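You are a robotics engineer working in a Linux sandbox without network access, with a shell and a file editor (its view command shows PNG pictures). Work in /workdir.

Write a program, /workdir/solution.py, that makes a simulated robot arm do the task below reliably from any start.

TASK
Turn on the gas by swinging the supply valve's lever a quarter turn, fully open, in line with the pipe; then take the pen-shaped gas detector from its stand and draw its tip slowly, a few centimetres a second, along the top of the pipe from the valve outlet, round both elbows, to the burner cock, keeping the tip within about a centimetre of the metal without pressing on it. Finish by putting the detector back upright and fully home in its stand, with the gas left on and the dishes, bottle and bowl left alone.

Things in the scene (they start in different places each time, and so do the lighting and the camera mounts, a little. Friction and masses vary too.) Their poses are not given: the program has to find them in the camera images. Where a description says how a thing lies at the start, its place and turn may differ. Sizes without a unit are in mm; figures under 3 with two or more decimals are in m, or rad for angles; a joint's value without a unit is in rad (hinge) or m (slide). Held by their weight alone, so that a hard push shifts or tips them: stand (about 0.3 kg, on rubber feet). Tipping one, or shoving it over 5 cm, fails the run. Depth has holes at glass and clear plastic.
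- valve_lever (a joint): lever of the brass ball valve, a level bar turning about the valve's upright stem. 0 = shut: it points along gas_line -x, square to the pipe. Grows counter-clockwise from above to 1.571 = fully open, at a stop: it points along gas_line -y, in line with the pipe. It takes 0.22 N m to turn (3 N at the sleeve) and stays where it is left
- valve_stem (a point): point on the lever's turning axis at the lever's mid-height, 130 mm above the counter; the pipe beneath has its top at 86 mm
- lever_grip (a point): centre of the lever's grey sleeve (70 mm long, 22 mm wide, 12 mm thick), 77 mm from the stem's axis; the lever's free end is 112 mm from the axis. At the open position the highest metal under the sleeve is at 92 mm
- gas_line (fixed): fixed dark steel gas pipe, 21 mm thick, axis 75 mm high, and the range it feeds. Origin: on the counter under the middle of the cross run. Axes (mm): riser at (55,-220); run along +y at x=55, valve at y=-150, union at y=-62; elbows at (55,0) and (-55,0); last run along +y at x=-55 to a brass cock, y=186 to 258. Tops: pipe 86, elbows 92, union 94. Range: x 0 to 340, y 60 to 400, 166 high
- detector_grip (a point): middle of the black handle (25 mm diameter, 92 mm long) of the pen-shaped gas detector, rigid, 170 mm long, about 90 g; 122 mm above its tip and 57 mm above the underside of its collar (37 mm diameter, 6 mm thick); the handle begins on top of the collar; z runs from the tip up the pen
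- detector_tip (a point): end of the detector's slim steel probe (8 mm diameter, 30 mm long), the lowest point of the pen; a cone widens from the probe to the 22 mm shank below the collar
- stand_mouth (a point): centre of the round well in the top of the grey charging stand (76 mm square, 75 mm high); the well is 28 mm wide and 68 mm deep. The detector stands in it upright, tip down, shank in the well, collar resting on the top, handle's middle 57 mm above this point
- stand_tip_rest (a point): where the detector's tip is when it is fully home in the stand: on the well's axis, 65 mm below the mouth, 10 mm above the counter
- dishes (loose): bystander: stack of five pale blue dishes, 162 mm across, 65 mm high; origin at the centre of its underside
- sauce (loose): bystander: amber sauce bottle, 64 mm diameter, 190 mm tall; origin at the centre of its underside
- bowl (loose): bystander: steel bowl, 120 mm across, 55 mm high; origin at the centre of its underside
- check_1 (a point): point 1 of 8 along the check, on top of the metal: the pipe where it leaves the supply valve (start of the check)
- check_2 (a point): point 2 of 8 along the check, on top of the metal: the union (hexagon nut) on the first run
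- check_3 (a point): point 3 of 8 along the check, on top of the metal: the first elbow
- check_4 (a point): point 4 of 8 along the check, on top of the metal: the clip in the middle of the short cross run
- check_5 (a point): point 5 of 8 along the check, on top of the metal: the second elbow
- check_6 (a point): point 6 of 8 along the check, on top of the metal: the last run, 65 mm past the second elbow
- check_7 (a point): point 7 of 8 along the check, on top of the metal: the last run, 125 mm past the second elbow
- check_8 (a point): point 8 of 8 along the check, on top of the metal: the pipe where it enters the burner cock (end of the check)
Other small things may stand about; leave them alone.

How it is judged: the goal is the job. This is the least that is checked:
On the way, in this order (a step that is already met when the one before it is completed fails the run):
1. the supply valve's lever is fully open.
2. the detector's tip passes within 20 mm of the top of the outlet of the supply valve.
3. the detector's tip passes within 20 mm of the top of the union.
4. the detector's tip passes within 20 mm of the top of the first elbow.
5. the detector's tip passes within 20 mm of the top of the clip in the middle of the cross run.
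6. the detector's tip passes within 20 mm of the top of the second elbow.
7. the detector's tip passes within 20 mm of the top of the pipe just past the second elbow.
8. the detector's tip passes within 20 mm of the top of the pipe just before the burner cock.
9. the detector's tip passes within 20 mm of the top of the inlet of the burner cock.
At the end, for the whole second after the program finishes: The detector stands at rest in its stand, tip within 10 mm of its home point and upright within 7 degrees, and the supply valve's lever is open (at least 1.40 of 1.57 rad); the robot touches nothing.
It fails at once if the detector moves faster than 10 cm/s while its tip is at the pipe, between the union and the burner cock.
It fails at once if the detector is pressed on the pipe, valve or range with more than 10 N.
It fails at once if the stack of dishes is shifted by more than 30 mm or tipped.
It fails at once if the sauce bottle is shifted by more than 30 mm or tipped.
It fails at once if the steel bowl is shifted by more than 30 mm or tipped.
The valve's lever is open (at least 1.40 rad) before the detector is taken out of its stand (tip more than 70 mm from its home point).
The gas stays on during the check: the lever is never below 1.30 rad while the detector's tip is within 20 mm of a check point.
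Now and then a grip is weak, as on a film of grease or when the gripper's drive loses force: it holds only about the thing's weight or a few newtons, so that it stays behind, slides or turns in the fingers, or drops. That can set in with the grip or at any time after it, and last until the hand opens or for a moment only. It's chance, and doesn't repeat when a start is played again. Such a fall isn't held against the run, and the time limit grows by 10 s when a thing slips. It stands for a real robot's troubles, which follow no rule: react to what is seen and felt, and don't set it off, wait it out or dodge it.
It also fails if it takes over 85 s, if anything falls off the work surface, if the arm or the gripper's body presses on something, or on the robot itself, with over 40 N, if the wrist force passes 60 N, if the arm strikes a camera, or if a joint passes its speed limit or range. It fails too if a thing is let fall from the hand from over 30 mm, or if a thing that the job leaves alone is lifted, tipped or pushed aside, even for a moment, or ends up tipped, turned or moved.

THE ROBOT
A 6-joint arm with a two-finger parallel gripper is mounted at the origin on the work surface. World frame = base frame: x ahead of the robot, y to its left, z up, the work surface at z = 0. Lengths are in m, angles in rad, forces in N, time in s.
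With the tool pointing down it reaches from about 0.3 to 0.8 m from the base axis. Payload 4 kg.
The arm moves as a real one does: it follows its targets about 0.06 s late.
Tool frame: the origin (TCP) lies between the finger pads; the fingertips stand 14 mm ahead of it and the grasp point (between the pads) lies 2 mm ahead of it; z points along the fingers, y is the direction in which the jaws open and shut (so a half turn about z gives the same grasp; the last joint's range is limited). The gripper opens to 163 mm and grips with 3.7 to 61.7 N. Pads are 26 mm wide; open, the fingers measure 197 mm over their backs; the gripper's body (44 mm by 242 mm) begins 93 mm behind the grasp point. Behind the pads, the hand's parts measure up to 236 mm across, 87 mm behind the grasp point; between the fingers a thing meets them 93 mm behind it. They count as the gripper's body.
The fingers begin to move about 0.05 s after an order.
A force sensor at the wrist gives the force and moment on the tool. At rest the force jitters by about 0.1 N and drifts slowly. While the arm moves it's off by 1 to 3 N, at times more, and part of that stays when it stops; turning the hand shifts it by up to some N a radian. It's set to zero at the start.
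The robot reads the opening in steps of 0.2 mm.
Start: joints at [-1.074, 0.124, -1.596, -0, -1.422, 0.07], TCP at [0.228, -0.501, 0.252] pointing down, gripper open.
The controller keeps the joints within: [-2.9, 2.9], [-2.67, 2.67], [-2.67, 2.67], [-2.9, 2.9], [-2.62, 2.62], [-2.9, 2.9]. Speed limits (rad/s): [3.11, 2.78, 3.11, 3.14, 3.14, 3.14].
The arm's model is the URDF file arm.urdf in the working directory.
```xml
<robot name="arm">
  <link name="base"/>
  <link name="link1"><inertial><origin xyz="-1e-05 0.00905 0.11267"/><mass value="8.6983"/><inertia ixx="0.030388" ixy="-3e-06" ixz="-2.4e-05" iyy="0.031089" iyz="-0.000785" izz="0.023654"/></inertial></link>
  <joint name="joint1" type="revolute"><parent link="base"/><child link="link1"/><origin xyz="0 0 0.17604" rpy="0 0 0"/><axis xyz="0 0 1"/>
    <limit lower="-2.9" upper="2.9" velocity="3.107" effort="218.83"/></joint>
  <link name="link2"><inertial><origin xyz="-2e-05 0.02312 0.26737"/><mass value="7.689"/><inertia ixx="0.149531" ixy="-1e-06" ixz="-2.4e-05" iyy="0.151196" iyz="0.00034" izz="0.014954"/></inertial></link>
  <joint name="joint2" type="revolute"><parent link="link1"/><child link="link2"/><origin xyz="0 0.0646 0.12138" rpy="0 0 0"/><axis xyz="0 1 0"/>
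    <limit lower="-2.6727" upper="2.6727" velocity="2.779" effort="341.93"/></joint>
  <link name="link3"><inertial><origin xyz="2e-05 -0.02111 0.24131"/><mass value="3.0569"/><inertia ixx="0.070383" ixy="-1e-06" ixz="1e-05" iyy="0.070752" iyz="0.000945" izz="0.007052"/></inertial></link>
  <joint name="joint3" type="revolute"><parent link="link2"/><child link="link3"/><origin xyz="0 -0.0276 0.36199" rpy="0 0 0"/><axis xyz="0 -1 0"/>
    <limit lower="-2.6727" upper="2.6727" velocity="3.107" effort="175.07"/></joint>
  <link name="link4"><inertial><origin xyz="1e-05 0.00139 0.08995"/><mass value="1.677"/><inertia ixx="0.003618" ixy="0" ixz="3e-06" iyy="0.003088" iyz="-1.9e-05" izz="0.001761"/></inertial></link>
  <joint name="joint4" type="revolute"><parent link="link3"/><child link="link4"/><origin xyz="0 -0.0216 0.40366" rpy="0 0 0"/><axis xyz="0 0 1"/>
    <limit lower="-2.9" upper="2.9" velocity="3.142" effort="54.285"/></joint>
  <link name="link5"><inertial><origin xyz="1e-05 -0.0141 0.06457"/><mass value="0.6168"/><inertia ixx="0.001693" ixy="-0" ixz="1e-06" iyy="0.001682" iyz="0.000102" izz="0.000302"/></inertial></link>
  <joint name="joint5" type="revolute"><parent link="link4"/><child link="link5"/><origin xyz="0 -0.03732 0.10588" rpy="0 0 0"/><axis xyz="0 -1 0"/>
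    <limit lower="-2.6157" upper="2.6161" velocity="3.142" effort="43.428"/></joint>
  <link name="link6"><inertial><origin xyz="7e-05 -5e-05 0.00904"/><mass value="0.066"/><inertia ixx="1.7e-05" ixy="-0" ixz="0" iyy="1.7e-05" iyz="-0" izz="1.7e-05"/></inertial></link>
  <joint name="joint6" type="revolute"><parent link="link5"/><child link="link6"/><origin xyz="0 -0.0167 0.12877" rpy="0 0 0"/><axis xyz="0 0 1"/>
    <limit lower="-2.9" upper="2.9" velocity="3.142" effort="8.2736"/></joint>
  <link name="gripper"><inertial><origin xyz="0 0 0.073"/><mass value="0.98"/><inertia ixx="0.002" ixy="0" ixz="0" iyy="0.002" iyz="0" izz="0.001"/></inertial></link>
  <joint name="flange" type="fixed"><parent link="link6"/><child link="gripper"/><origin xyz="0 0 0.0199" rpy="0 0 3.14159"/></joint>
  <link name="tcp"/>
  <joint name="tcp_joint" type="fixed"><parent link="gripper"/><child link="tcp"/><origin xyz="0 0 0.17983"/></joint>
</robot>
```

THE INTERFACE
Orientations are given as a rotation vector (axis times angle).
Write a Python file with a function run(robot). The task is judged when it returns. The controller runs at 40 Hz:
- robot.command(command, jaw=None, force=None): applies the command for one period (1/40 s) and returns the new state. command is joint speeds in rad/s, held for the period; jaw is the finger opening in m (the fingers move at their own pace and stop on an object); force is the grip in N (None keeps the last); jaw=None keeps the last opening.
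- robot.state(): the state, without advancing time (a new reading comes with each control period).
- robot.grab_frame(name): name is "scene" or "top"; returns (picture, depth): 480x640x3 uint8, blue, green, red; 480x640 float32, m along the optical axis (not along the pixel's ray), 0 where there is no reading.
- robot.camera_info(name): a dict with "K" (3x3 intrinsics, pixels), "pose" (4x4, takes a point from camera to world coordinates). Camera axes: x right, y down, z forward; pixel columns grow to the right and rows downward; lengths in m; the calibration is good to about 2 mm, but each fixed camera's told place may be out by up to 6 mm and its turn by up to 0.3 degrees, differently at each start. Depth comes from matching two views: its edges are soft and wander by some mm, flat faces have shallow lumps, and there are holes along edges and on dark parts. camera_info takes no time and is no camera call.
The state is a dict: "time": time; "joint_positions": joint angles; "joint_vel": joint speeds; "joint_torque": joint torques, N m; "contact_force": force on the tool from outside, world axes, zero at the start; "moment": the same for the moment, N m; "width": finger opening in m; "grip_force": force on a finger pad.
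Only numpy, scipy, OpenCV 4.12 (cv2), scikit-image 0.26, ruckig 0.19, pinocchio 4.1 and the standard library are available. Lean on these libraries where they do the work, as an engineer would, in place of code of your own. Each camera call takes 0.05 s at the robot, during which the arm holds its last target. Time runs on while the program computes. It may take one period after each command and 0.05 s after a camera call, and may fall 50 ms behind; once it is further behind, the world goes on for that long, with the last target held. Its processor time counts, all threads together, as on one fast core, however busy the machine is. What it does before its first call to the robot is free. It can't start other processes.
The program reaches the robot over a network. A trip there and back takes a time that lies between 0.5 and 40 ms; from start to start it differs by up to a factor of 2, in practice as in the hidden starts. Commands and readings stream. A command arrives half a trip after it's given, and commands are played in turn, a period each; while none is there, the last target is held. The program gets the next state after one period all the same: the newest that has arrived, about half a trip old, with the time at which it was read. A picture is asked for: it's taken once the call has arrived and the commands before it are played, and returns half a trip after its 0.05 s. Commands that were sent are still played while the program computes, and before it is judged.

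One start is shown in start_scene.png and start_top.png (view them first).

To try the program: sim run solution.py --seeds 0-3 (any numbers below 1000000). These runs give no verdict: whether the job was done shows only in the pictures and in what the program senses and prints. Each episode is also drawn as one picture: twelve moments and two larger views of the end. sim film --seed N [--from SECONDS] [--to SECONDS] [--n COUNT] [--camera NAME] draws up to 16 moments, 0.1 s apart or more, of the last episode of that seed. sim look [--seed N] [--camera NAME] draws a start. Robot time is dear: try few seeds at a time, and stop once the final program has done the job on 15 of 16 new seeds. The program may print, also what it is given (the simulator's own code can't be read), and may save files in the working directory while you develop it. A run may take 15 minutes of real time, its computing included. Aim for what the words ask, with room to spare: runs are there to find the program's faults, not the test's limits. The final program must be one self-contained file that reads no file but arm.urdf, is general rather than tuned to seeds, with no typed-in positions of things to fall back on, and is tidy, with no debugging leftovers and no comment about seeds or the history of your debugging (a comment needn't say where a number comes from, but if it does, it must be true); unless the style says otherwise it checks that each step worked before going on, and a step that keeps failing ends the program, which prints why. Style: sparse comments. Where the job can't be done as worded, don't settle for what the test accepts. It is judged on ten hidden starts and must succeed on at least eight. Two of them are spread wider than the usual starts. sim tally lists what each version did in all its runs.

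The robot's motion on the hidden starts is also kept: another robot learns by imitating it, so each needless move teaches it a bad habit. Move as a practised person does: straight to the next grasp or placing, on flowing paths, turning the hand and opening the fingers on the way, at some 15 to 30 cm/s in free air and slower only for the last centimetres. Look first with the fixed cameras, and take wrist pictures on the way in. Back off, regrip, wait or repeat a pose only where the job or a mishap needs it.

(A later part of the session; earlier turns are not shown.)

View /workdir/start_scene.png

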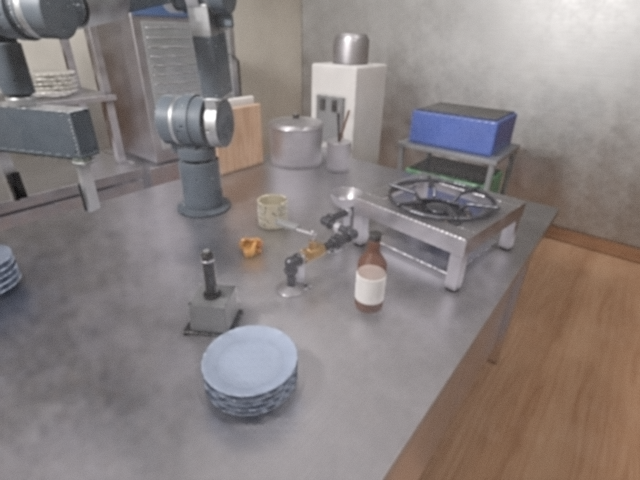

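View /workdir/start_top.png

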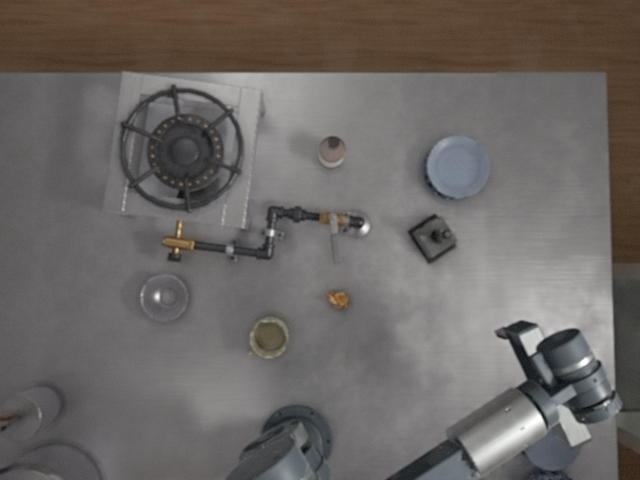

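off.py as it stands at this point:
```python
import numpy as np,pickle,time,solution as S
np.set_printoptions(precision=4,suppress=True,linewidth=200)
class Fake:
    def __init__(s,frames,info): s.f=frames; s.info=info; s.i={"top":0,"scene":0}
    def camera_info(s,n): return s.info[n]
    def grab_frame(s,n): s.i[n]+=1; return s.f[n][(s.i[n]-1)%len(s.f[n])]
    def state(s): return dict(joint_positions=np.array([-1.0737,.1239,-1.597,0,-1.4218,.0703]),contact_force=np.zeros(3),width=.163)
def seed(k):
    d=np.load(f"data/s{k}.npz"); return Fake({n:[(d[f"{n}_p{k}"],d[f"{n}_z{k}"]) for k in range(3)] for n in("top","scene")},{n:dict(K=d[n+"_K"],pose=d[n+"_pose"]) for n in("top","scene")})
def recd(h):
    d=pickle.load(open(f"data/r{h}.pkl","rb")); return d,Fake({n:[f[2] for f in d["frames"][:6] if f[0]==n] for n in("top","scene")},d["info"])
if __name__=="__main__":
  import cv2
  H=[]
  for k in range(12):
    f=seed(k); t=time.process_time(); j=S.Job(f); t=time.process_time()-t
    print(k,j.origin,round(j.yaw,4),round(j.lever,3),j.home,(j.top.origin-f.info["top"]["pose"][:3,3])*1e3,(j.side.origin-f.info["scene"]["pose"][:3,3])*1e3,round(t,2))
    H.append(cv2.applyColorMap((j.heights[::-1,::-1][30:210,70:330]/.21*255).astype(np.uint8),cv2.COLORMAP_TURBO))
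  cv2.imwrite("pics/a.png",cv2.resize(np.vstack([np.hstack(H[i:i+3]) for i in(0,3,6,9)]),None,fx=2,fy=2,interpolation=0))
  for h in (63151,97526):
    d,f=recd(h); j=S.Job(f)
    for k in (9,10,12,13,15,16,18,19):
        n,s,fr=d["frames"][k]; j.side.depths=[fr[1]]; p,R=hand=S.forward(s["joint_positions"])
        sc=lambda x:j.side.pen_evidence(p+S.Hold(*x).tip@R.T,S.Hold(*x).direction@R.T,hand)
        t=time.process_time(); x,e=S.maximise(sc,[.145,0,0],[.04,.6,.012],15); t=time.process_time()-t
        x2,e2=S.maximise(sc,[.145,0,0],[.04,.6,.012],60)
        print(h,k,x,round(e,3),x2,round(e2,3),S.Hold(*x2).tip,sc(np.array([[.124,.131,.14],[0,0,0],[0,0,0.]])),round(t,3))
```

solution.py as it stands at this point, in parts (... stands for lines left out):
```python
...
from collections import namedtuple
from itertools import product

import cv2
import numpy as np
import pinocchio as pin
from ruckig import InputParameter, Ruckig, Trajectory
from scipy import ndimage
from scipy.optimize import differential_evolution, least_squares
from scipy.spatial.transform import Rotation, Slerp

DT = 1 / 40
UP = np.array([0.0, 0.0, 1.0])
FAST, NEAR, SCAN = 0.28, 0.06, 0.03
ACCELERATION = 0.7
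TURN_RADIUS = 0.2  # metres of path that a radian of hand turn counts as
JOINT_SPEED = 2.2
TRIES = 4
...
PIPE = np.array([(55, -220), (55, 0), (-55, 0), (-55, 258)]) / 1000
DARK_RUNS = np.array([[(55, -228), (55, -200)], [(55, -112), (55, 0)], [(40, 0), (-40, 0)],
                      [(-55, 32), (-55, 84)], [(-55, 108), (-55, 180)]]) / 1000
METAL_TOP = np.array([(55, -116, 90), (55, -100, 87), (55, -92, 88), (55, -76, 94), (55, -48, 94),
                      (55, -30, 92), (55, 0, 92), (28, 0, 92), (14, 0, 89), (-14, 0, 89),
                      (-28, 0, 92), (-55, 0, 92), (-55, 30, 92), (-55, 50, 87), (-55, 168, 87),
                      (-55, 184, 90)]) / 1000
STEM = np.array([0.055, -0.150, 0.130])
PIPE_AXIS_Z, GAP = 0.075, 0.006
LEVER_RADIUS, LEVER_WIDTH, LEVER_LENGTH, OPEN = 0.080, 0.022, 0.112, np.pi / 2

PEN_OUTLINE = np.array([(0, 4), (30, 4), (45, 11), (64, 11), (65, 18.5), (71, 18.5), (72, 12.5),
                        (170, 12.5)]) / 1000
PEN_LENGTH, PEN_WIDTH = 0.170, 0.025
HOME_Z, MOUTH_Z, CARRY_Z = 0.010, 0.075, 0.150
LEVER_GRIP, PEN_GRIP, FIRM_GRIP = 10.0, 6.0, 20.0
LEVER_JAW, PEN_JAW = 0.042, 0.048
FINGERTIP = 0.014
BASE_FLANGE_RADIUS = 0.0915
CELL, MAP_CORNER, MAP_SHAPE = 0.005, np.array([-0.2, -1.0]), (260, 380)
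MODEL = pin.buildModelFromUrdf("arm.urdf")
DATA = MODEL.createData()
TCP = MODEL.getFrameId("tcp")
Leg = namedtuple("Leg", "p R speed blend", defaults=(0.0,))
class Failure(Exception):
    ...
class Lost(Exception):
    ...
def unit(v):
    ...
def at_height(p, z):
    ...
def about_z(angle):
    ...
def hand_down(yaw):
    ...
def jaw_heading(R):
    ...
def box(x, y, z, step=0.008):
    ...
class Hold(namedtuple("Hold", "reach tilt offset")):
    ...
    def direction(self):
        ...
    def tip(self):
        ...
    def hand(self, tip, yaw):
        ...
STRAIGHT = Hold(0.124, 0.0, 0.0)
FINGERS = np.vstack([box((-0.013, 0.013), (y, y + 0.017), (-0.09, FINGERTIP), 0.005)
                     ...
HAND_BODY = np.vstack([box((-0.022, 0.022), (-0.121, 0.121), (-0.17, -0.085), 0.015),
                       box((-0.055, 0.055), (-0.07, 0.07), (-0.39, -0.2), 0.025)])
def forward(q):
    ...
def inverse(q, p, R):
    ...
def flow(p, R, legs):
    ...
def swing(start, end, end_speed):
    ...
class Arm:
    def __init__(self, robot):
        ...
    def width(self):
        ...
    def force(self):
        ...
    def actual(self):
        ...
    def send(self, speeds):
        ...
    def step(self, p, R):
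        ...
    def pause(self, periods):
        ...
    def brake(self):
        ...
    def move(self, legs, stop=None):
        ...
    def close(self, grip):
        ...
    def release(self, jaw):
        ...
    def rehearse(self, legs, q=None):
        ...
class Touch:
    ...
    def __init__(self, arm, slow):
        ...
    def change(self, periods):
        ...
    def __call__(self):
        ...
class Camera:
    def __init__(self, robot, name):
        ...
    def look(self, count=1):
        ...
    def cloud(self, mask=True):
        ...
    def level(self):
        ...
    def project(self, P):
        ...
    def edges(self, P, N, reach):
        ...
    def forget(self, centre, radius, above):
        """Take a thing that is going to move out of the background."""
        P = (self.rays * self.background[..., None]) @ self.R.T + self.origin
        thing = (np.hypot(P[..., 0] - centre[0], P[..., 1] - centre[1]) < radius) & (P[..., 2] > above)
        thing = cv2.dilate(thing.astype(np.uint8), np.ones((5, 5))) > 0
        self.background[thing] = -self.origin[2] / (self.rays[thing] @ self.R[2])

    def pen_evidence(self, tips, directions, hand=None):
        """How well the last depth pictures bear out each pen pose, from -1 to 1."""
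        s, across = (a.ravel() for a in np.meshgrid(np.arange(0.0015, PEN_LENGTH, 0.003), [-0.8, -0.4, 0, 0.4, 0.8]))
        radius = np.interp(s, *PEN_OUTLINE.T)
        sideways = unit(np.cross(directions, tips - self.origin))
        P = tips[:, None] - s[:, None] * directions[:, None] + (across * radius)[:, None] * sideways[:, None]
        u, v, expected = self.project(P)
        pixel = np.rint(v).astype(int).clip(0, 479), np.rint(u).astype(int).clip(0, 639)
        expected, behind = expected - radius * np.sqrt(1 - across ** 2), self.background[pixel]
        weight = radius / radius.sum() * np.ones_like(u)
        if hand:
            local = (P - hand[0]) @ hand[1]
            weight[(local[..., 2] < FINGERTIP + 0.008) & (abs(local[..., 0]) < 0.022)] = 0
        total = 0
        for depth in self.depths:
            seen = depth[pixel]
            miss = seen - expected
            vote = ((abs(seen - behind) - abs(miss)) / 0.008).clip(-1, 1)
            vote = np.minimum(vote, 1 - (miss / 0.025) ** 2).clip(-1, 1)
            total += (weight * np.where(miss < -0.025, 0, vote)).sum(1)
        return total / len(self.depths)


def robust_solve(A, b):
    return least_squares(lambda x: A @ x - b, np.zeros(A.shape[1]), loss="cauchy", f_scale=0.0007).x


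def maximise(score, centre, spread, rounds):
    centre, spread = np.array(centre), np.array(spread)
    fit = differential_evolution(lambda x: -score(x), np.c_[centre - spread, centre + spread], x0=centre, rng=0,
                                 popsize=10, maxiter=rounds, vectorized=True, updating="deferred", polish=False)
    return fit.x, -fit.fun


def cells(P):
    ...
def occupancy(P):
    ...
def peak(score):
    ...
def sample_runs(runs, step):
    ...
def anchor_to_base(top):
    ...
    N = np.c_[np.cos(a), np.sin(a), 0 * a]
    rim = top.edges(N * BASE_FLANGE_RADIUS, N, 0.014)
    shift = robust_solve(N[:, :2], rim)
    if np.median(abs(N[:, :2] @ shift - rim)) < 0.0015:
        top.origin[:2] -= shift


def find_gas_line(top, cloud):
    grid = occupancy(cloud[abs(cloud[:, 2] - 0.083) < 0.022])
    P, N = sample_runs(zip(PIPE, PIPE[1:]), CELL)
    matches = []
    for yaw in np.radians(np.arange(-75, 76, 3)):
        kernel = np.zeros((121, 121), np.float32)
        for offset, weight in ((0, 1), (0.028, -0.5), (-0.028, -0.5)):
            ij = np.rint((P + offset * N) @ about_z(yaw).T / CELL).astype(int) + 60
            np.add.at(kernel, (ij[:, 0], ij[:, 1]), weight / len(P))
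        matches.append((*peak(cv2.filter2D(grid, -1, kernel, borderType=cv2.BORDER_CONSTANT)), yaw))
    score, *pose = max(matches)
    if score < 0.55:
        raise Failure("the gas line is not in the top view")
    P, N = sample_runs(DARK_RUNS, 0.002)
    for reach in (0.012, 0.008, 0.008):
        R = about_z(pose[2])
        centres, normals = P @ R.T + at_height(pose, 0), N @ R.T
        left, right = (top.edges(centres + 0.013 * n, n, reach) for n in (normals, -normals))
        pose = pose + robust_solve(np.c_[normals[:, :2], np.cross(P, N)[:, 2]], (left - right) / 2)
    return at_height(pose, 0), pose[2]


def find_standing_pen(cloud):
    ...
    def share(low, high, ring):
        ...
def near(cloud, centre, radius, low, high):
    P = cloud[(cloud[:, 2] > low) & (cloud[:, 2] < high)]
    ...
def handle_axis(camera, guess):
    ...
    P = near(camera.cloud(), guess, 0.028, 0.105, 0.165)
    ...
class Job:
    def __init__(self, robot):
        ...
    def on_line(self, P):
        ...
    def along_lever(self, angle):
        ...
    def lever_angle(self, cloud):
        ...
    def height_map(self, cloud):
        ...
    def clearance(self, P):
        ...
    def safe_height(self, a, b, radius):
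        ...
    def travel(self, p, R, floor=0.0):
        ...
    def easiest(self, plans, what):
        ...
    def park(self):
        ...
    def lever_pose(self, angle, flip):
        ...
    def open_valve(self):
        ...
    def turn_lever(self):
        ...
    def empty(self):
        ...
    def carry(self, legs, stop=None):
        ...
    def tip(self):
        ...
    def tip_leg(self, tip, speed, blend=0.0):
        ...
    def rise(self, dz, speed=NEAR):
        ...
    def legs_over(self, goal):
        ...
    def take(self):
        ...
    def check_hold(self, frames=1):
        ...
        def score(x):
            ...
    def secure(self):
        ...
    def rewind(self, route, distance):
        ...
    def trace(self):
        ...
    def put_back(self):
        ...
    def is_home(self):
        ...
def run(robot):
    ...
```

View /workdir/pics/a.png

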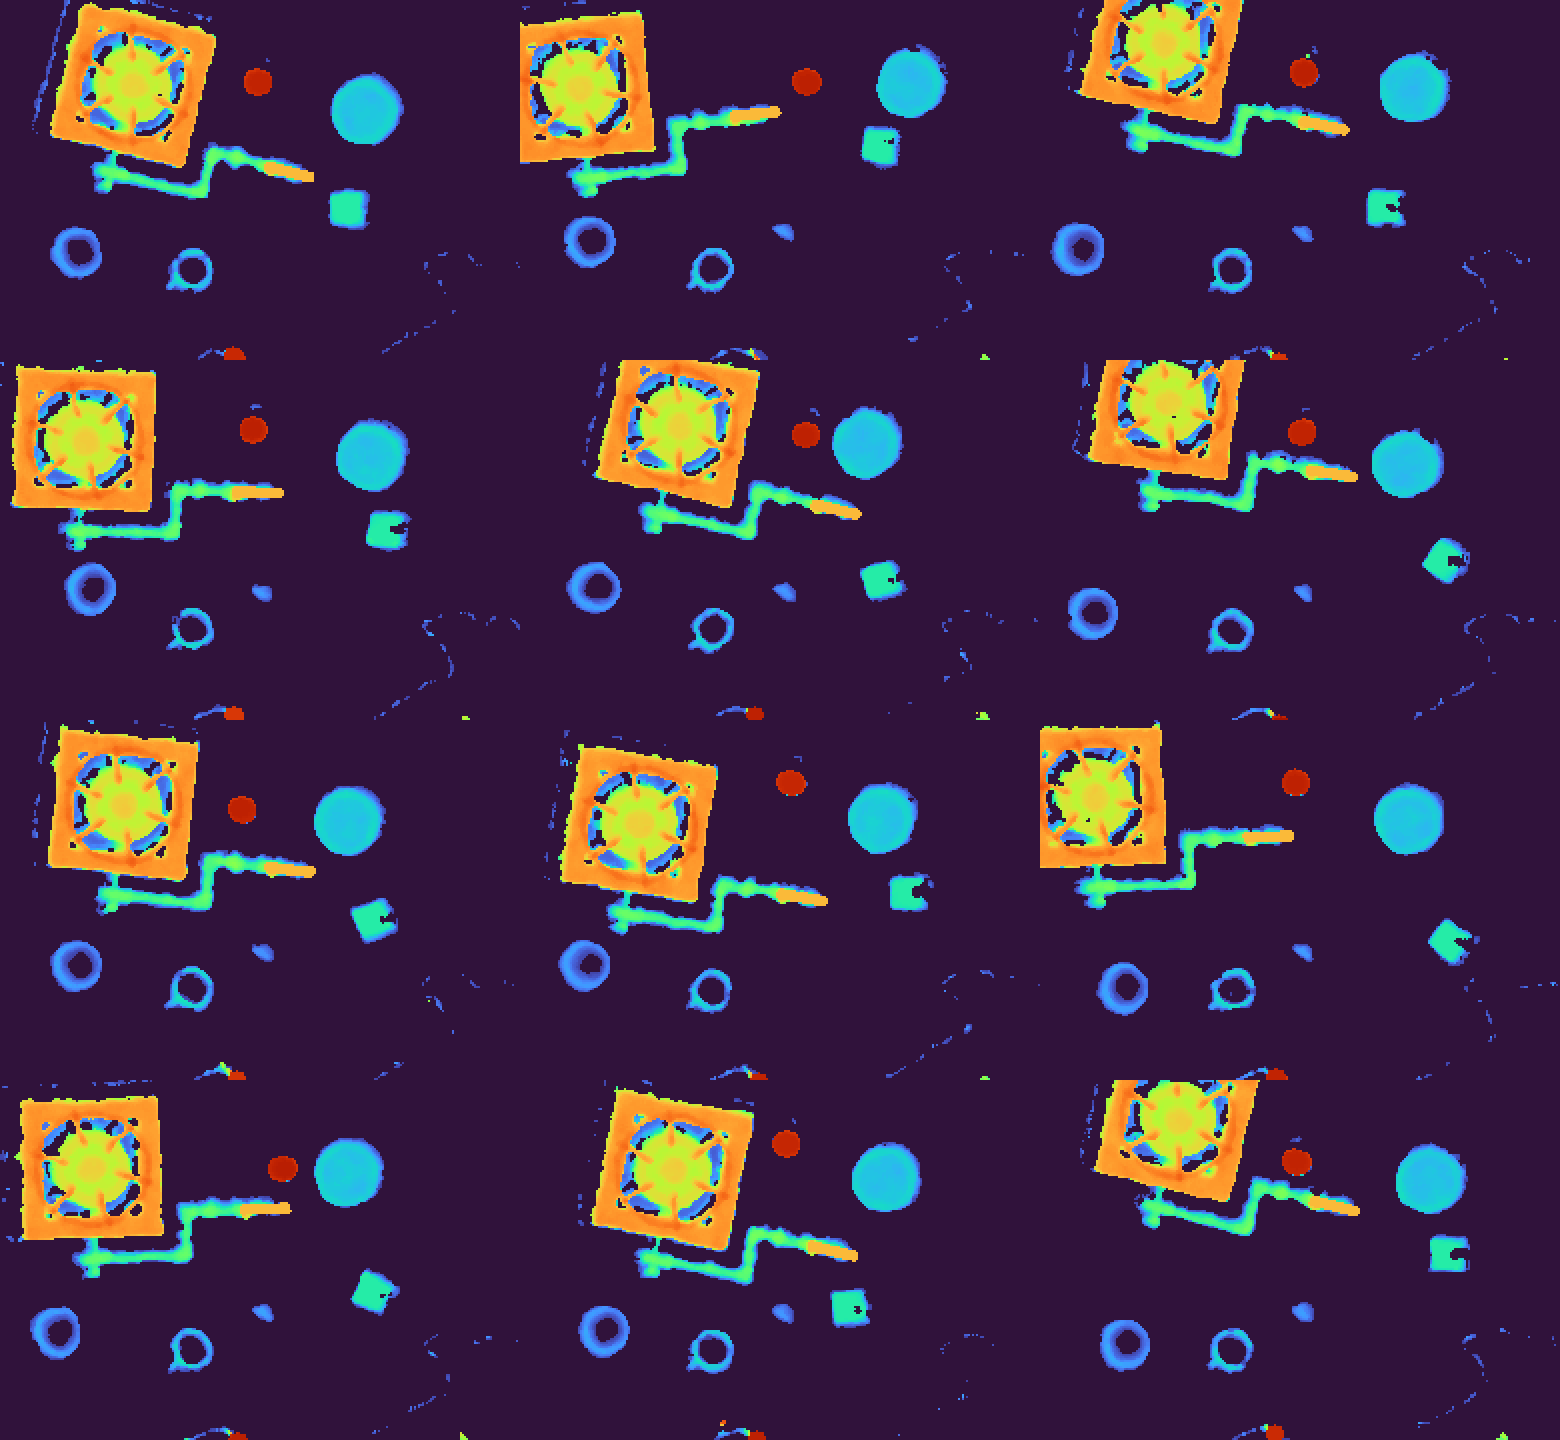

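```bash
cd /workdir; cat > o2.py <<'E'
from off import *
import cv2
np.set_printoptions(precision=0,suppress=True,linewidth=250)
T=[]
for h in (63151,97526):
    d,f=recd(h); j=S.Job(f); print(h,j.origin*1e3,j.yaw)
    row=[]
    for k in (9,10,12,13,15,16,18,19):
        n,s,fr=d["frames"][k]; p,R=S.forward(s["joint_positions"]); c=j.side
        tip=p+R@S.STRAIGHT.tip; ss=np.arange(10,100,5)/1e3
        u,v,e=c.project(tip+ss[:,None]*S.UP); z=fr[1][np.rint(v).astype(int),np.rint(u).astype(int)]
        print(h,k,np.where(z>0,((z-e+np.interp(ss,*S.PEN_OUTLINE.T))*1e3).clip(-99,99),np.nan))
        side=S.unit(np.cross(S.UP,tip-c.origin)); A,B=np.meshgrid(np.arange(.13,-.02,-.0005),np.arange(-.035,.035,.0005),indexing="ij")
        u,v,e=c.project(tip+A[...,None]*S.UP+B[...,None]*side); u=u.astype("f4");v=v.astype("f4")
        z=cv2.remap(fr[1],u,v,0); im=cv2.applyColorMap(((z-e+.03)/.07*255).clip(0,255).astype("u1"),cv2.COLORMAP_TURBO); im[z==0]=0
        co=cv2.remap(fr[0],u,v,2)
        ol=(abs(abs(B)-np.interp(A,*S.PEN_OUTLINE.T))<.0003)&(A>0); im[ol]=255; co[ol]=(0,0,255)
        row.append(np.vstack([im,co]))
    T.append(np.hstack(row))
cv2.imwrite("pics/a.png",cv2.resize(np.vstack(T),None,fx=1.4,fy=1.4))
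E
python o2.py
```

View /workdir/pics/a.png

```text
63151 [512.  32.   0.] -0.24588710290587998
63151 9 [ nan  nan  nan  nan  nan  23.  -6.  -0.  -1.  -6. -10.   3.   4.   0.   0.   1.  -3.   0.]
63151 10 [20. 32. nan nan nan 19.  8. -3. -1. -1. -9.  4.  4.  2. -2. -3. -1.  0.]
63151 12 [nan 33. 32. 45. nan 19. -4. -6. -1. -2. -6. -1.  0. -2.  1.  2. -2. -1.]
63151 13 [nan 42. nan nan nan nan  3. -2. -3. -3. -7.  0.  4.  0. -0. -0.  1.  2.]
63151 15 [-97.  nan  nan  nan  nan  nan  nan   9.   2.   5.   3.   4.   4.   4.  -2.  -1.   5.   7.]
63151 16 [-93. -48.  nan  nan  nan  nan  nan  13.   3.  10.   8.  13.   1.   2.   2.   5.  -0.   2.]
63151 18 [nan nan 13. nan 14.  5.  2. -0.  2. -0. -2.  8. 10.  3.  2. -1.  2. -5.]
63151 19 [nan 11. 10. 46. 23.  4.  1.  1.  1. -3. -2.  4. 10.  4. -0. -2.  3. -1.]
97526 [587. 152.   0.] 0.10641782958923714
97526 9 [ nan  54.  34.  32.  nan  10.   0.  -2.   0.  -3. -10.   4.   6.   1.   3.   2.   2.   2.]
97526 10 [nan nan nan nan nan  8.  0.  1.  0. -3. -6.  3.  8. nan nan  3.  1.  3.]
97526 12 [-14.  15.  30.  36.  30.  14.   3.  -1.   3.   4.  -1.   2.   5.   2.   0.   0.  -0.   1.]
97526 13 [ 1. 25. 35. 28. 22. 12. -3. -2.  2. -3. -4.  1. 11.  2.  2.  3.  2.  8.]
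97526 15 [nan nan nan nan nan 18.  7.  4.  3.  5.  3.  7.  5.  0.  9. nan  6.  3.]
97526 16 [nan nan nan 51. 34. 17.  2.  3.  5.  9.  4.  4.  5.  6.  1.  6. -1. -2.]
97526 18 [14. nan nan 11.  8.  7.  1.  3.  0. -4. -7.  1.  7.  1. -2.  0. -1.  1.]
97526 19 [14. 18. 14. nan 18. 21. -1. -0.  0. -5. -9.  2.  4. -3. -1. -1. -2. -4.]
```

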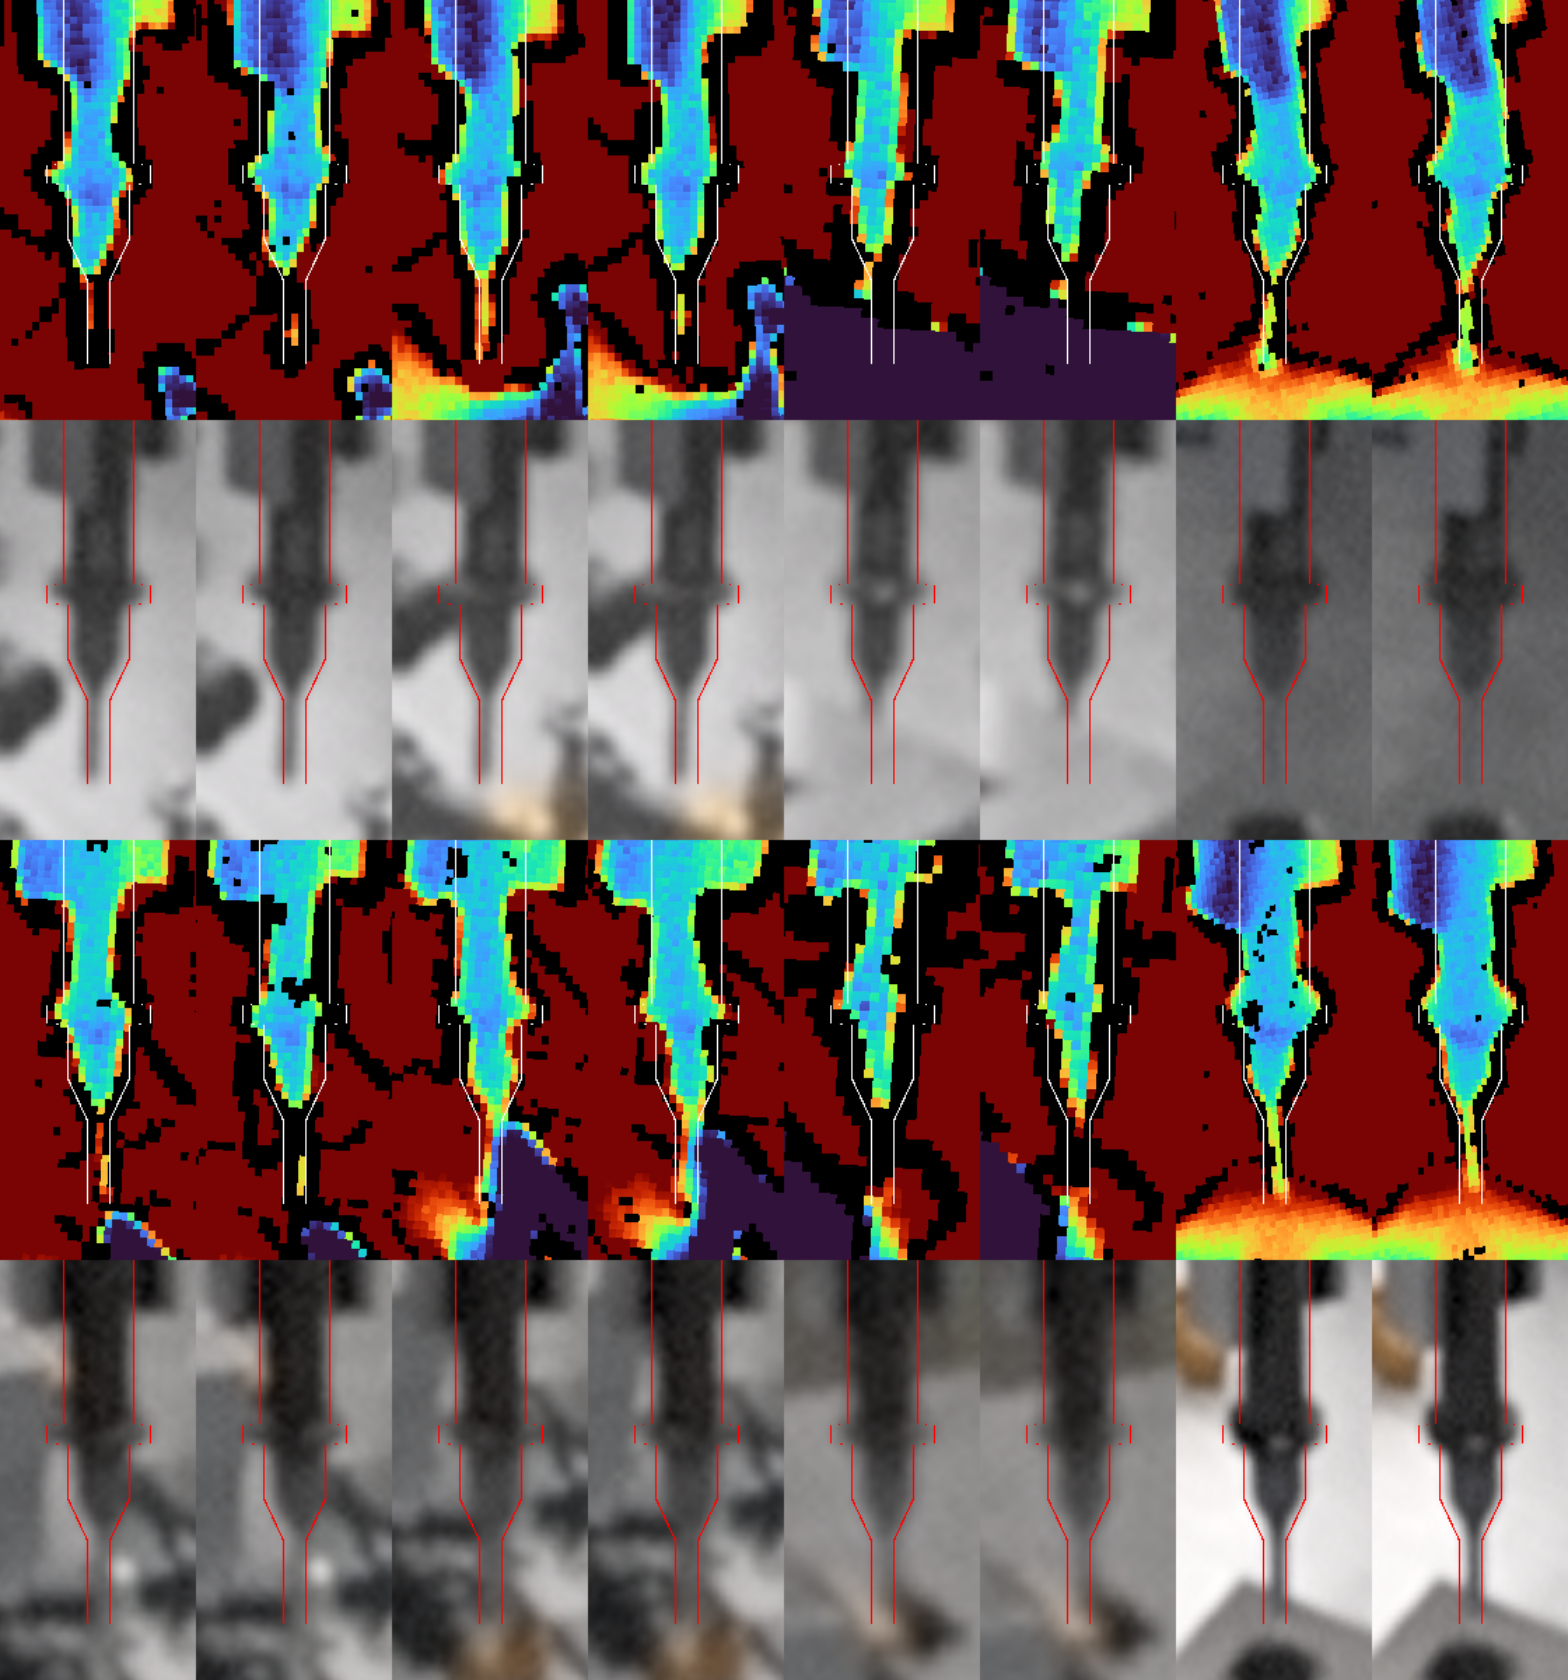

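```bash
cd /workdir; python - <<'E'
s=open("solution.py").read()
a=s.index("    def pen_evidence"); b=s.index("def robust_solve")
s=s[:a]+'''    def pen_evidence(self, tips, directions, hand=None):
        """How well the last depth pictures bear out each pen pose, from -1 to 1."""
        s, around = (a.ravel() for a in np.meshgrid(np.arange(0.001, PEN_LENGTH, 0.0025), np.linspace(-0.7, 0.7, 5)))
        radius = np.interp(s, *PEN_OUTLINE.T)
        sideways = unit(np.cross(directions, tips - self.origin))
        facing = np.cross(directions, sideways)
        P = tips[:, None] + np.c_[-s, radius * np.sin(around), radius * np.cos(around)] @ np.stack(
            [directions, sideways, facing], 1)
        u, v, expected = self.project(P)
        pixel = np.rint(v).astype(int).clip(0, 479), np.rint(u).astype(int).clip(0, 639)
        behind = self.background[pixel]
        weight = radius / radius.sum() * np.ones_like(u)
        if hand:
            local = (P - hand[0]) @ hand[1]
            weight[(local[..., 2] < FINGERTIP + 0.004) & (abs(local[..., 0]) < 0.02)] = 0
        total = 0
        for depth in self.depths:
            seen = depth[pixel]
            miss = seen - expected
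            changed = ((behind - seen) / 0.008 - 1).clip(-1, 1)
            body = np.minimum(changed, 1.4 * np.exp(-(miss / 0.012) ** 2) - 0.4)
            body = np.where(seen == 0, -0.2, np.where(miss < -0.02, -0.1, body))
            # The probe is too thin for true depth: it only shows as a hole or a smear.
            probe = np.where(miss < -0.02, 0.3 * (seen == 0), 0.3 * changed)
            total += (weight * np.where(s > 0.036, body, probe)).sum(1)
        return total / len(self.depths)


'''+s[b:]
open("solution.py","w").write(s)
E
sed -i 's/^  for k in range(12):/  for k in range(1):/; s/^  cv2.imwrite.*//' off.py; OMP_NUM_THREADS=1 python off.py
cat > o3.py <<'E'
from off import *
import cv2
for k in (1,2,6):
    f=seed(k); top=S.Camera(f,"top"); S.anchor_to_base(top)
    old=S.robust_solve
    def rs(A,b):
        x=old(A,b); print(x*1e3,np.median(abs(A@x-b))*1e3); 
        if k==1: print(np.round(b*1e3).astype(int))
        return x
    S.robust_solve=rs; print(S.find_gas_line(top,top.cloud())); S.robust_solve=old
E
python o3.py
```

```text
0 [0.5125 0.0323 0.    ] -0.2459 0.215 [ 0.425  -0.3179  0.01  ] [-6.7065 -0.2319 -0.0979] [-4.188   2.9345 -2.6674] 0.55
63151 9 [ 0.1215  0.0735 -0.0023] 0.313 [ 0.124   0.0739 -0.002 ] 0.321 [0.0071 0.     0.1238] [0.2659 0.2314 0.2071] 0.021
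63151 10 [0.1196 0.0094 0.002 ] 0.306 [0.1193 0.0143 0.0015] 0.328 [0.0032 0.     0.1193] [0.2529 0.2076 0.1993] 0.019
63151 12 [ 0.1241  0.079  -0.0004] 0.34 [ 0.126   0.0765 -0.0005] 0.346 [0.0091 0.     0.1257] [0.2652 0.2434 0.21  ] 0.021
63151 13 [ 0.1252  0.0848 -0.0012] 0.304 [ 0.1213  0.0911 -0.0016] 0.314 [0.0094 0.     0.1209] [0.2439 0.2313 0.2049] 0.019
63151 15 [0.1146 0.0527 0.0026] 0.224 [0.1175 0.0113 0.0048] 0.238 [0.0062 0.     0.1174] [0.1582 0.1187 0.0945] 0.02
63151 16 [0.1178 0.0262 0.0038] 0.231 [0.1146 0.0225 0.004 ] 0.233 [0.0065 0.     0.1145] [0.1448 0.1143 0.0948] 0.019
63151 18 [ 0.1188  0.0265 -0.0004] 0.292 [ 0.1191  0.0257 -0.0005] 0.3 [0.0026 0.     0.1191] [0.2524 0.2386 0.2029] 0.019
63151 19 [ 0.1189  0.0369 -0.0015] 0.321 [ 0.1186  0.0401 -0.0016] 0.322 [0.0031 0.     0.1186] [0.2561 0.2473 0.2272] 0.019
97526 9 [ 0.1249  0.0959 -0.002 ] 0.141 [ 0.1253  0.0911 -0.0018] 0.153 [0.0096 0.     0.125 ] [0.0695 0.0498 0.0278] 0.02
97526 10 [ 0.1253  0.0826 -0.0026] 0.152 [ 0.1203  0.0877 -0.0029] 0.164 [0.0076 0.     0.1201] [0.0636 0.0326 0.0338] 0.019
97526 12 [0.1266 0.0747 0.0016] 0.172 [0.1239 0.033  0.0035] 0.191 [0.0076 0.     0.1237] [0.0962 0.0827 0.0494] 0.018
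97526 13 [ 0.1223  0.1167 -0.0002] 0.166 [ 0.122   0.1227 -0.0008] 0.168 [0.0141 0.     0.1212] [0.1171 0.0839 0.0692] 0.019
97526 15 [0.115  0.1372 0.0002] 0.108 [0.1191 0.0649 0.0019] 0.112 [0.0096 0.     0.1187] [ 0.0288  0.0125 -0.0028] 0.019
97526 16 [ 0.1073 -0.0363  0.0076] 0.1 [0.1086 0.0443 0.0018] 0.119 [0.0066 0.     0.1084] [ 0.0152  0.0023 -0.0106] 0.018
97526 18 [0.1199 0.0134 0.0032] 0.314 [ 0.1191 -0.0723  0.0062] 0.334 [-0.0025 -0.      0.1192] [0.2371 0.2102 0.1809] 0.019
97526 19 [ 0.12   -0.0562  0.0048] 0.361 [ 0.1197 -0.052   0.0046] 0.363 [-0.0016 -0.      0.1197] [0.2797 0.2425 0.2329] 0.021
[ 1.1015  7.605  -1.9256] 0.6644773639601115
[ -8  -7  -6  -6  -5  -8  -8  -8  -8  -6  -6  -6  -5  -6  -6  -5  -5  -5  -5   2   2   2   2   2  -5  -5  -5  -5  -5  -5  -5  -5  -5  -5  -5  -5  -5  -5  -4  -4  -4  -4  -5  -5  -5  -6  -5   4   4
   4   4   4   4   3   3   3   1   2   2   4   4  -5   3   3   3   3   3   3   3   8   7   7   7   7   8   7   7   7   7   7   7   8   8   8   8   7  -1  -5  -5 -11 -11 -10 -10 -10 -10 -10   2   0
   7   7   8   8   8   8   8   9   8   8   8   3   2   1   2   2   2   2   2   2   2   1   1   1   2   2   2   3   3   3   3   2   2   2   2   2   3   4   4   3   2   2   1   1   2   2   2   3   3
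   2   1   1   1   2   2   2   2   3   3   3   2   2   2   2   2   2   3   3   3   3   3   3   2]
[ 0.2671 -0.1666  1.5787] 0.40866765036491887
[-7 -7 -7 -7 -7 -7 -7 -7 -7 -7 -7 -6 -6 -6 -6 -6 -6 -6 -6 -6 -6 -6 -6 -6 -6 -6 -6 -6 -7 -7 -7 -7 -7 -6 -3  2  2  2  2  1  1  3  2  2  2  2  2  1  1  0  0  0  0  0  0  0  2  2  2  1  1  1  1  1  1  1
  1  1  1 -3 -1 -1  0  0  0 -1  0  0  0  0 -1  0  0  0  0  0 -1  0 -4 -4 -3 -3 -1 -1  3  3  2  2  1  0  0  0  0  1  1  0  0  0 -1 -6 -6  0  0  0  0  0  0  0  0  0  0  0  0  0  0  0  0  0  0  0  0  0
  4  4  4  0  0  0  0  0  0  0  0  0  0  0  0  0  0  0  0  0  0  0  0  0  0  0  0  0  0  0  0  0  0  0  0  0  0  0  0]
[0.2874 0.0182 2.045 ] 0.3418683861455093
[-7 -7 -6  1  1 -7 -7 -7 -7 -7 -7 -7 -7  0 -6 -6 -6 -6 -6 -6 -6 -6 -6 -6 -6 -6 -6 -7 -7 -7 -7 -7 -7 -6  2  2  2  1  1  1  1  2  3  2  2  2  1  1  1  0  0  0  0  0  0  0  2  1  1  1  1  1  0  0  1  1
  1  1  1 -4  0  0  0  0  0  0  0  0  0  0  0  0  0  0  0  0  0  0 -4 -3 -3 -3 -1  0  3  3  3  3  1  0  0  0  1  1  1  0  0  1 -1 -6 -6  0  0  0  0  0  0  0  0  0  0  0  0  0  0  0  0  0  0  0  0  0
  4  4  4  0  0  0  0  0  0  0  0  0  0  0  0  0  0  0  0  0  0  0  0  0  0  0  0  0  0  0  0  0  0  0  0  0  0  0  0]
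(array([0.5867, 0.1525, 0.    ]), np.float64(0.10641782958923714))
[-2.6    -4.3256 -4.6762] 0.4371776256365087
[-0.046 -0.265  0.183] 0.47931613804515427
[-0.0925 -0.2767 -0.1333] 0.4577325248342389
(array([0.6223, 0.0451, 0.    ]), np.float64(-0.21406597277522962))
[-4.493   3.4714 -6.1515] 0.3310892143365985
[-0.0589  0.1335 -0.6771] 0.27213090925049227
[-0.009  -0.0769 -0.0198] 0.2520091049951297
(array([0.5404, 0.0285, 0.    ]), np.float64(-0.11156806219263035))
```

```bash
cd /workdir; python - <<'E'
s=open("solution.py").read()
s=s.replace('''    P, N = sample_runs(DARK_RUNS, 0.002)
    for reach in (0.012, 0.008, 0.008):
''','''    P, N = sample_runs(DARK_RUNS, 0.002)
    J = np.c_[N[:, :2], np.cross(P, N)[:, 2]]
    band, tree = cloud[abs(cloud[:, 2] - 0.083) < 0.022] * [1, 1, 0], cKDTree(P * [1, 1, 0])
    for _ in range(2):
        local = (band - at_height(pose, 0)) @ about_z(pose[2])
        distance, i = tree.query(local, distance_upper_bound=0.022)
        local, i = local[distance < 1], i[distance < 1]
        pose = shifted(pose, np.linalg.lstsq(J[i], ((local - P[i]) * N[i]).sum(1), rcond=None)[0])
    for _ in range(2):
''')
s=s.replace('''n, n, reach) for n in (normals, -normals))
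        pose = pose + robust_solve(np.c_[normals[:, :2], np.cross(P, N)[:, 2]], (left - right) / 2)''','''n, n, 0.007) for n in (normals, -normals))
        pose = shifted(pose, robust_solve(J, (left - right) / 2))''')
s=s.replace('''def find_gas_line''','''def shifted(pose, change):
    return pose + about_z(pose[2]) @ change


def find_gas_line''')
s=s.replace("from scipy.spatial.transform","from scipy.spatial import cKDTree\nfrom scipy.spatial.transform")
s=s.replace('''            body = np.minimum(changed, 1.4 * np.exp(-(miss / 0.012) ** 2) - 0.4)
''','''            body = np.minimum(changed, 1.4 * np.exp(-((miss - smear) / (0.009 + smear)) ** 2) - 0.4)
''').replace('''        total = 0
''','''        smear = 0.012 * around ** 2 + np.interp(s, [0.036, 0.05], [0.008, 0])
        total = 0
''')
s=s.replace("(0, 4), (30, 4), (45, 11)","(0, 4), (32, 4), (48, 11)")
open("solution.py","w").write(s)
E
sed -i 's/^  for k in range(1):/  for k in range(12):/' off.py; OMP_NUM_THREADS=1 python off.py; python o3.py | grep -v '^ \|^\[.*\]$'
```

```text
0 [0.5125 0.0324 0.    ] -0.2459 0.217 [ 0.425  -0.3179  0.01  ] [-6.7065 -0.2319 -0.0979] [-4.188   2.9345 -2.6674] 0.61
1 [0.5795 0.1519 0.    ] 0.1013 0.1 [ 0.5853 -0.3474  0.01  ] [ 3.2631 -1.8819  1.697 ] [-0.5604  5.2526  3.7111] 0.62
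2 [0.6236 0.0512 0.    ] -0.2142 0.157 [ 0.4277 -0.3087  0.01  ] [-1.9821  1.9035  4.1666] [2.065  2.9697 3.4721] 0.54
3 [0.5687 0.1114 0.    ] -0.0362 0.061 [ 0.5233 -0.4126  0.01  ] [-1.8716  1.5053  1.4662] [ 1.9744 -0.771   1.109 ] 0.54
4 [ 0.5652 -0.0348  0.    ] -0.2288 0.183 [ 0.3984 -0.352   0.01  ] [ 0.6114 -3.6751  1.971 ] [-0.9178  0.85   -2.5309] 0.5
5 [0.6383 0.0243 0.    ] -0.1468 0.035 [ 0.4491 -0.4581  0.01  ] [-1.9486 -0.6809  7.6497] [-6.96    4.2465 -2.3242] 0.53
6 [0.5404 0.0285 0.    ] -0.1117 0.283 [ 0.4469 -0.3814  0.01  ] [ 3.7991 -1.5956 -1.8504] [ 1.6004  3.1941 -0.4207] 0.53
7 [0.4826 0.0495 0.    ] -0.1652 0.095 [ 0.5129 -0.4182  0.01  ] [ 1.848   3.1177 -0.9548] [-4.6199  2.4104  0.2303] 0.5
8 [0.5929 0.1744 0.    ] 0.0368 0.198 [ 0.398  -0.4741  0.01  ] [-1.7549  1.3041 -3.7824] [-10.5845   0.1171  -0.0691] 0.56
9 [0.5632 0.0827 0.    ] 0.0357 0.213 [ 0.4173 -0.3807  0.01  ] [-5.4665 -2.3706  2.2981] [ 0.2004  2.7745 -1.1804] 0.52
10 [ 0.509 -0.026  0.   ] -0.1995 0.129 [ 0.3815 -0.2758  0.01  ] [-4.7899  3.9131 -6.1595] [-0.4138 -4.2683  0.8821] 0.53
11 [0.6263 0.0188 0.    ] -0.2393 0.04 [ 0.5098 -0.4644  0.01  ] [ 4.0717  0.7317 -2.9288] [0.2585 8.6719 1.886 ] 0.59
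63151 9 [ 0.1242  0.0416 -0.0004] 0.328 [0.1242 0.0244 0.0009] 0.345 [0.004  0.     0.1242] [0.2775 0.2485 0.2156] 0.021
63151 10 [ 0.1212  0.1058 -0.0051] 0.34 [ 0.1214  0.1128 -0.0055] 0.341 [0.0082 0.     0.1213] [0.2951 0.2211 0.2158] 0.02
63151 12 [ 0.1261  0.0907 -0.0025] 0.355 [ 0.1248  0.0704 -0.0021] 0.359 [0.0067 0.     0.1246] [0.2782 0.2592 0.222 ] 0.019
63151 13 [ 0.1244  0.0885 -0.0033] 0.338 [ 0.1239  0.0585 -0.0017] 0.344 [0.0056 0.     0.1238] [0.266  0.2442 0.2198] 0.019
63151 15 [0.1198 0.0199 0.0042] 0.252 [0.1199 0.0119 0.0047] 0.254 [0.0062 0.     0.1199] [0.1837 0.1399 0.1056] 0.02
63151 16 [0.1159 0.0803 0.0004] 0.247 [0.1161 0.0814 0.0001] 0.249 [0.0096 0.     0.1158] [0.1712 0.1366 0.1155] 0.019
63151 18 [ 0.1179 -0.0291 -0.0002] 0.322 [ 0.1179 -0.0291 -0.0002] 0.322 [-0.0037 -0.      0.1179] [0.2914 0.2446 0.2112] 0.02
63151 19 [ 0.1187  0.0258 -0.0016] 0.346 [ 0.1186  0.0644 -0.0039] 0.352 [0.0038 0.     0.1186] [0.2877 0.2567 0.2253] 0.019
97526 9 [ 0.1228 -0.0684  0.0063] 0.141 [ 0.1229 -0.0647  0.0067] 0.162 [-0.0013 -0.      0.1231] [0.1079 0.0614 0.0445] 0.022
97526 10 [0.1215 0.0136 0.0022] 0.157 [ 0.1203  0.0838 -0.0028] 0.18 [0.0073 0.     0.1201] [0.0817 0.0397 0.0378] 0.02
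97526 12 [ 0.1182 -0.0553  0.0029] 0.15 [ 0.119  -0.069   0.0026] 0.171 [-0.0056 -0.      0.1189] [0.1312 0.0912 0.0442] 0.019
97526 13 [ 0.1208 -0.0658  0.0031] 0.164 [ 0.1212 -0.0934  0.0049] 0.172 [-0.0064 -0.      0.1212] [0.1381 0.09   0.0608] 0.02
97526 15 [ 0.1126 -0.1059  0.0071] 0.117 [ 0.1126 -0.085   0.0063] 0.126 [-0.0033 -0.      0.1127] [ 0.0387  0.0001 -0.0128] 0.02
97526 16 [ 0.1195 -0.0589  0.009 ] 0.106 [ 0.1192 -0.0266  0.0068] 0.118 [ 0.0036 -0.      0.1193] [ 0.0246 -0.0021 -0.0173] 0.029
97526 18 [0.1221 0.0366 0.001 ] 0.327 [0.1219 0.049  0.0004] 0.336 [0.0064 0.     0.1217] [0.2592 0.2078 0.1752] 0.033
97526 19 [ 0.12   -0.0238  0.0025] 0.366 [ 0.12   -0.0478  0.0043] 0.372 [-0.0014 -0.      0.1201] [0.3081 0.2417 0.2332] 0.025
[0.3601 2.0667 3.2597] 0.3079643349326808
[ 1  1  1 -1 -1 -1 -1  0  0  1  1  1  1  0  1  1  1  1  1  1  0  0  0  1  1  1  1  1  0  1  1  1  1  1  1  1  1  0  0  0  0  0  0 -1  0  1  1  1  1  0  0  0  0  0  0  0 -1  1  0  1  1  0  1  1  0  0
[ 0.0309  0.023  -0.0194] 0.22636811684182562
[ 0  0 -2 -2 -2 -2 -1  0  0  0  0  1  1  0  0  0  0  0  0  0  0  0  0  0  0  0  0  1  0  0  0  0  0  0  0  0  0  0  0  0  0  0 -1  0  0  1  1  0  0  0  0  0  0  0  0 -2  0  0  0  0  0  0  0  0 -1 -1
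(array([0.5795, 0.1519, 0.    ]), np.float64(0.10132961598086547))
[ 1.9537  2.1458 -2.2799] 0.4680640051815143
[-0.118   0.0089  0.9109] 0.3262815249177736
(array([0.6236, 0.0512, 0.    ]), np.float64(-0.21423309786350292))
[-0.2942  0.1075  1.886 ] 0.2595975326961076
[-0.0423 -0.0416 -0.0571] 0.28321864687141257
(array([0.5404, 0.0285, 0.    ]), np.float64(-0.11169034297971363))
```

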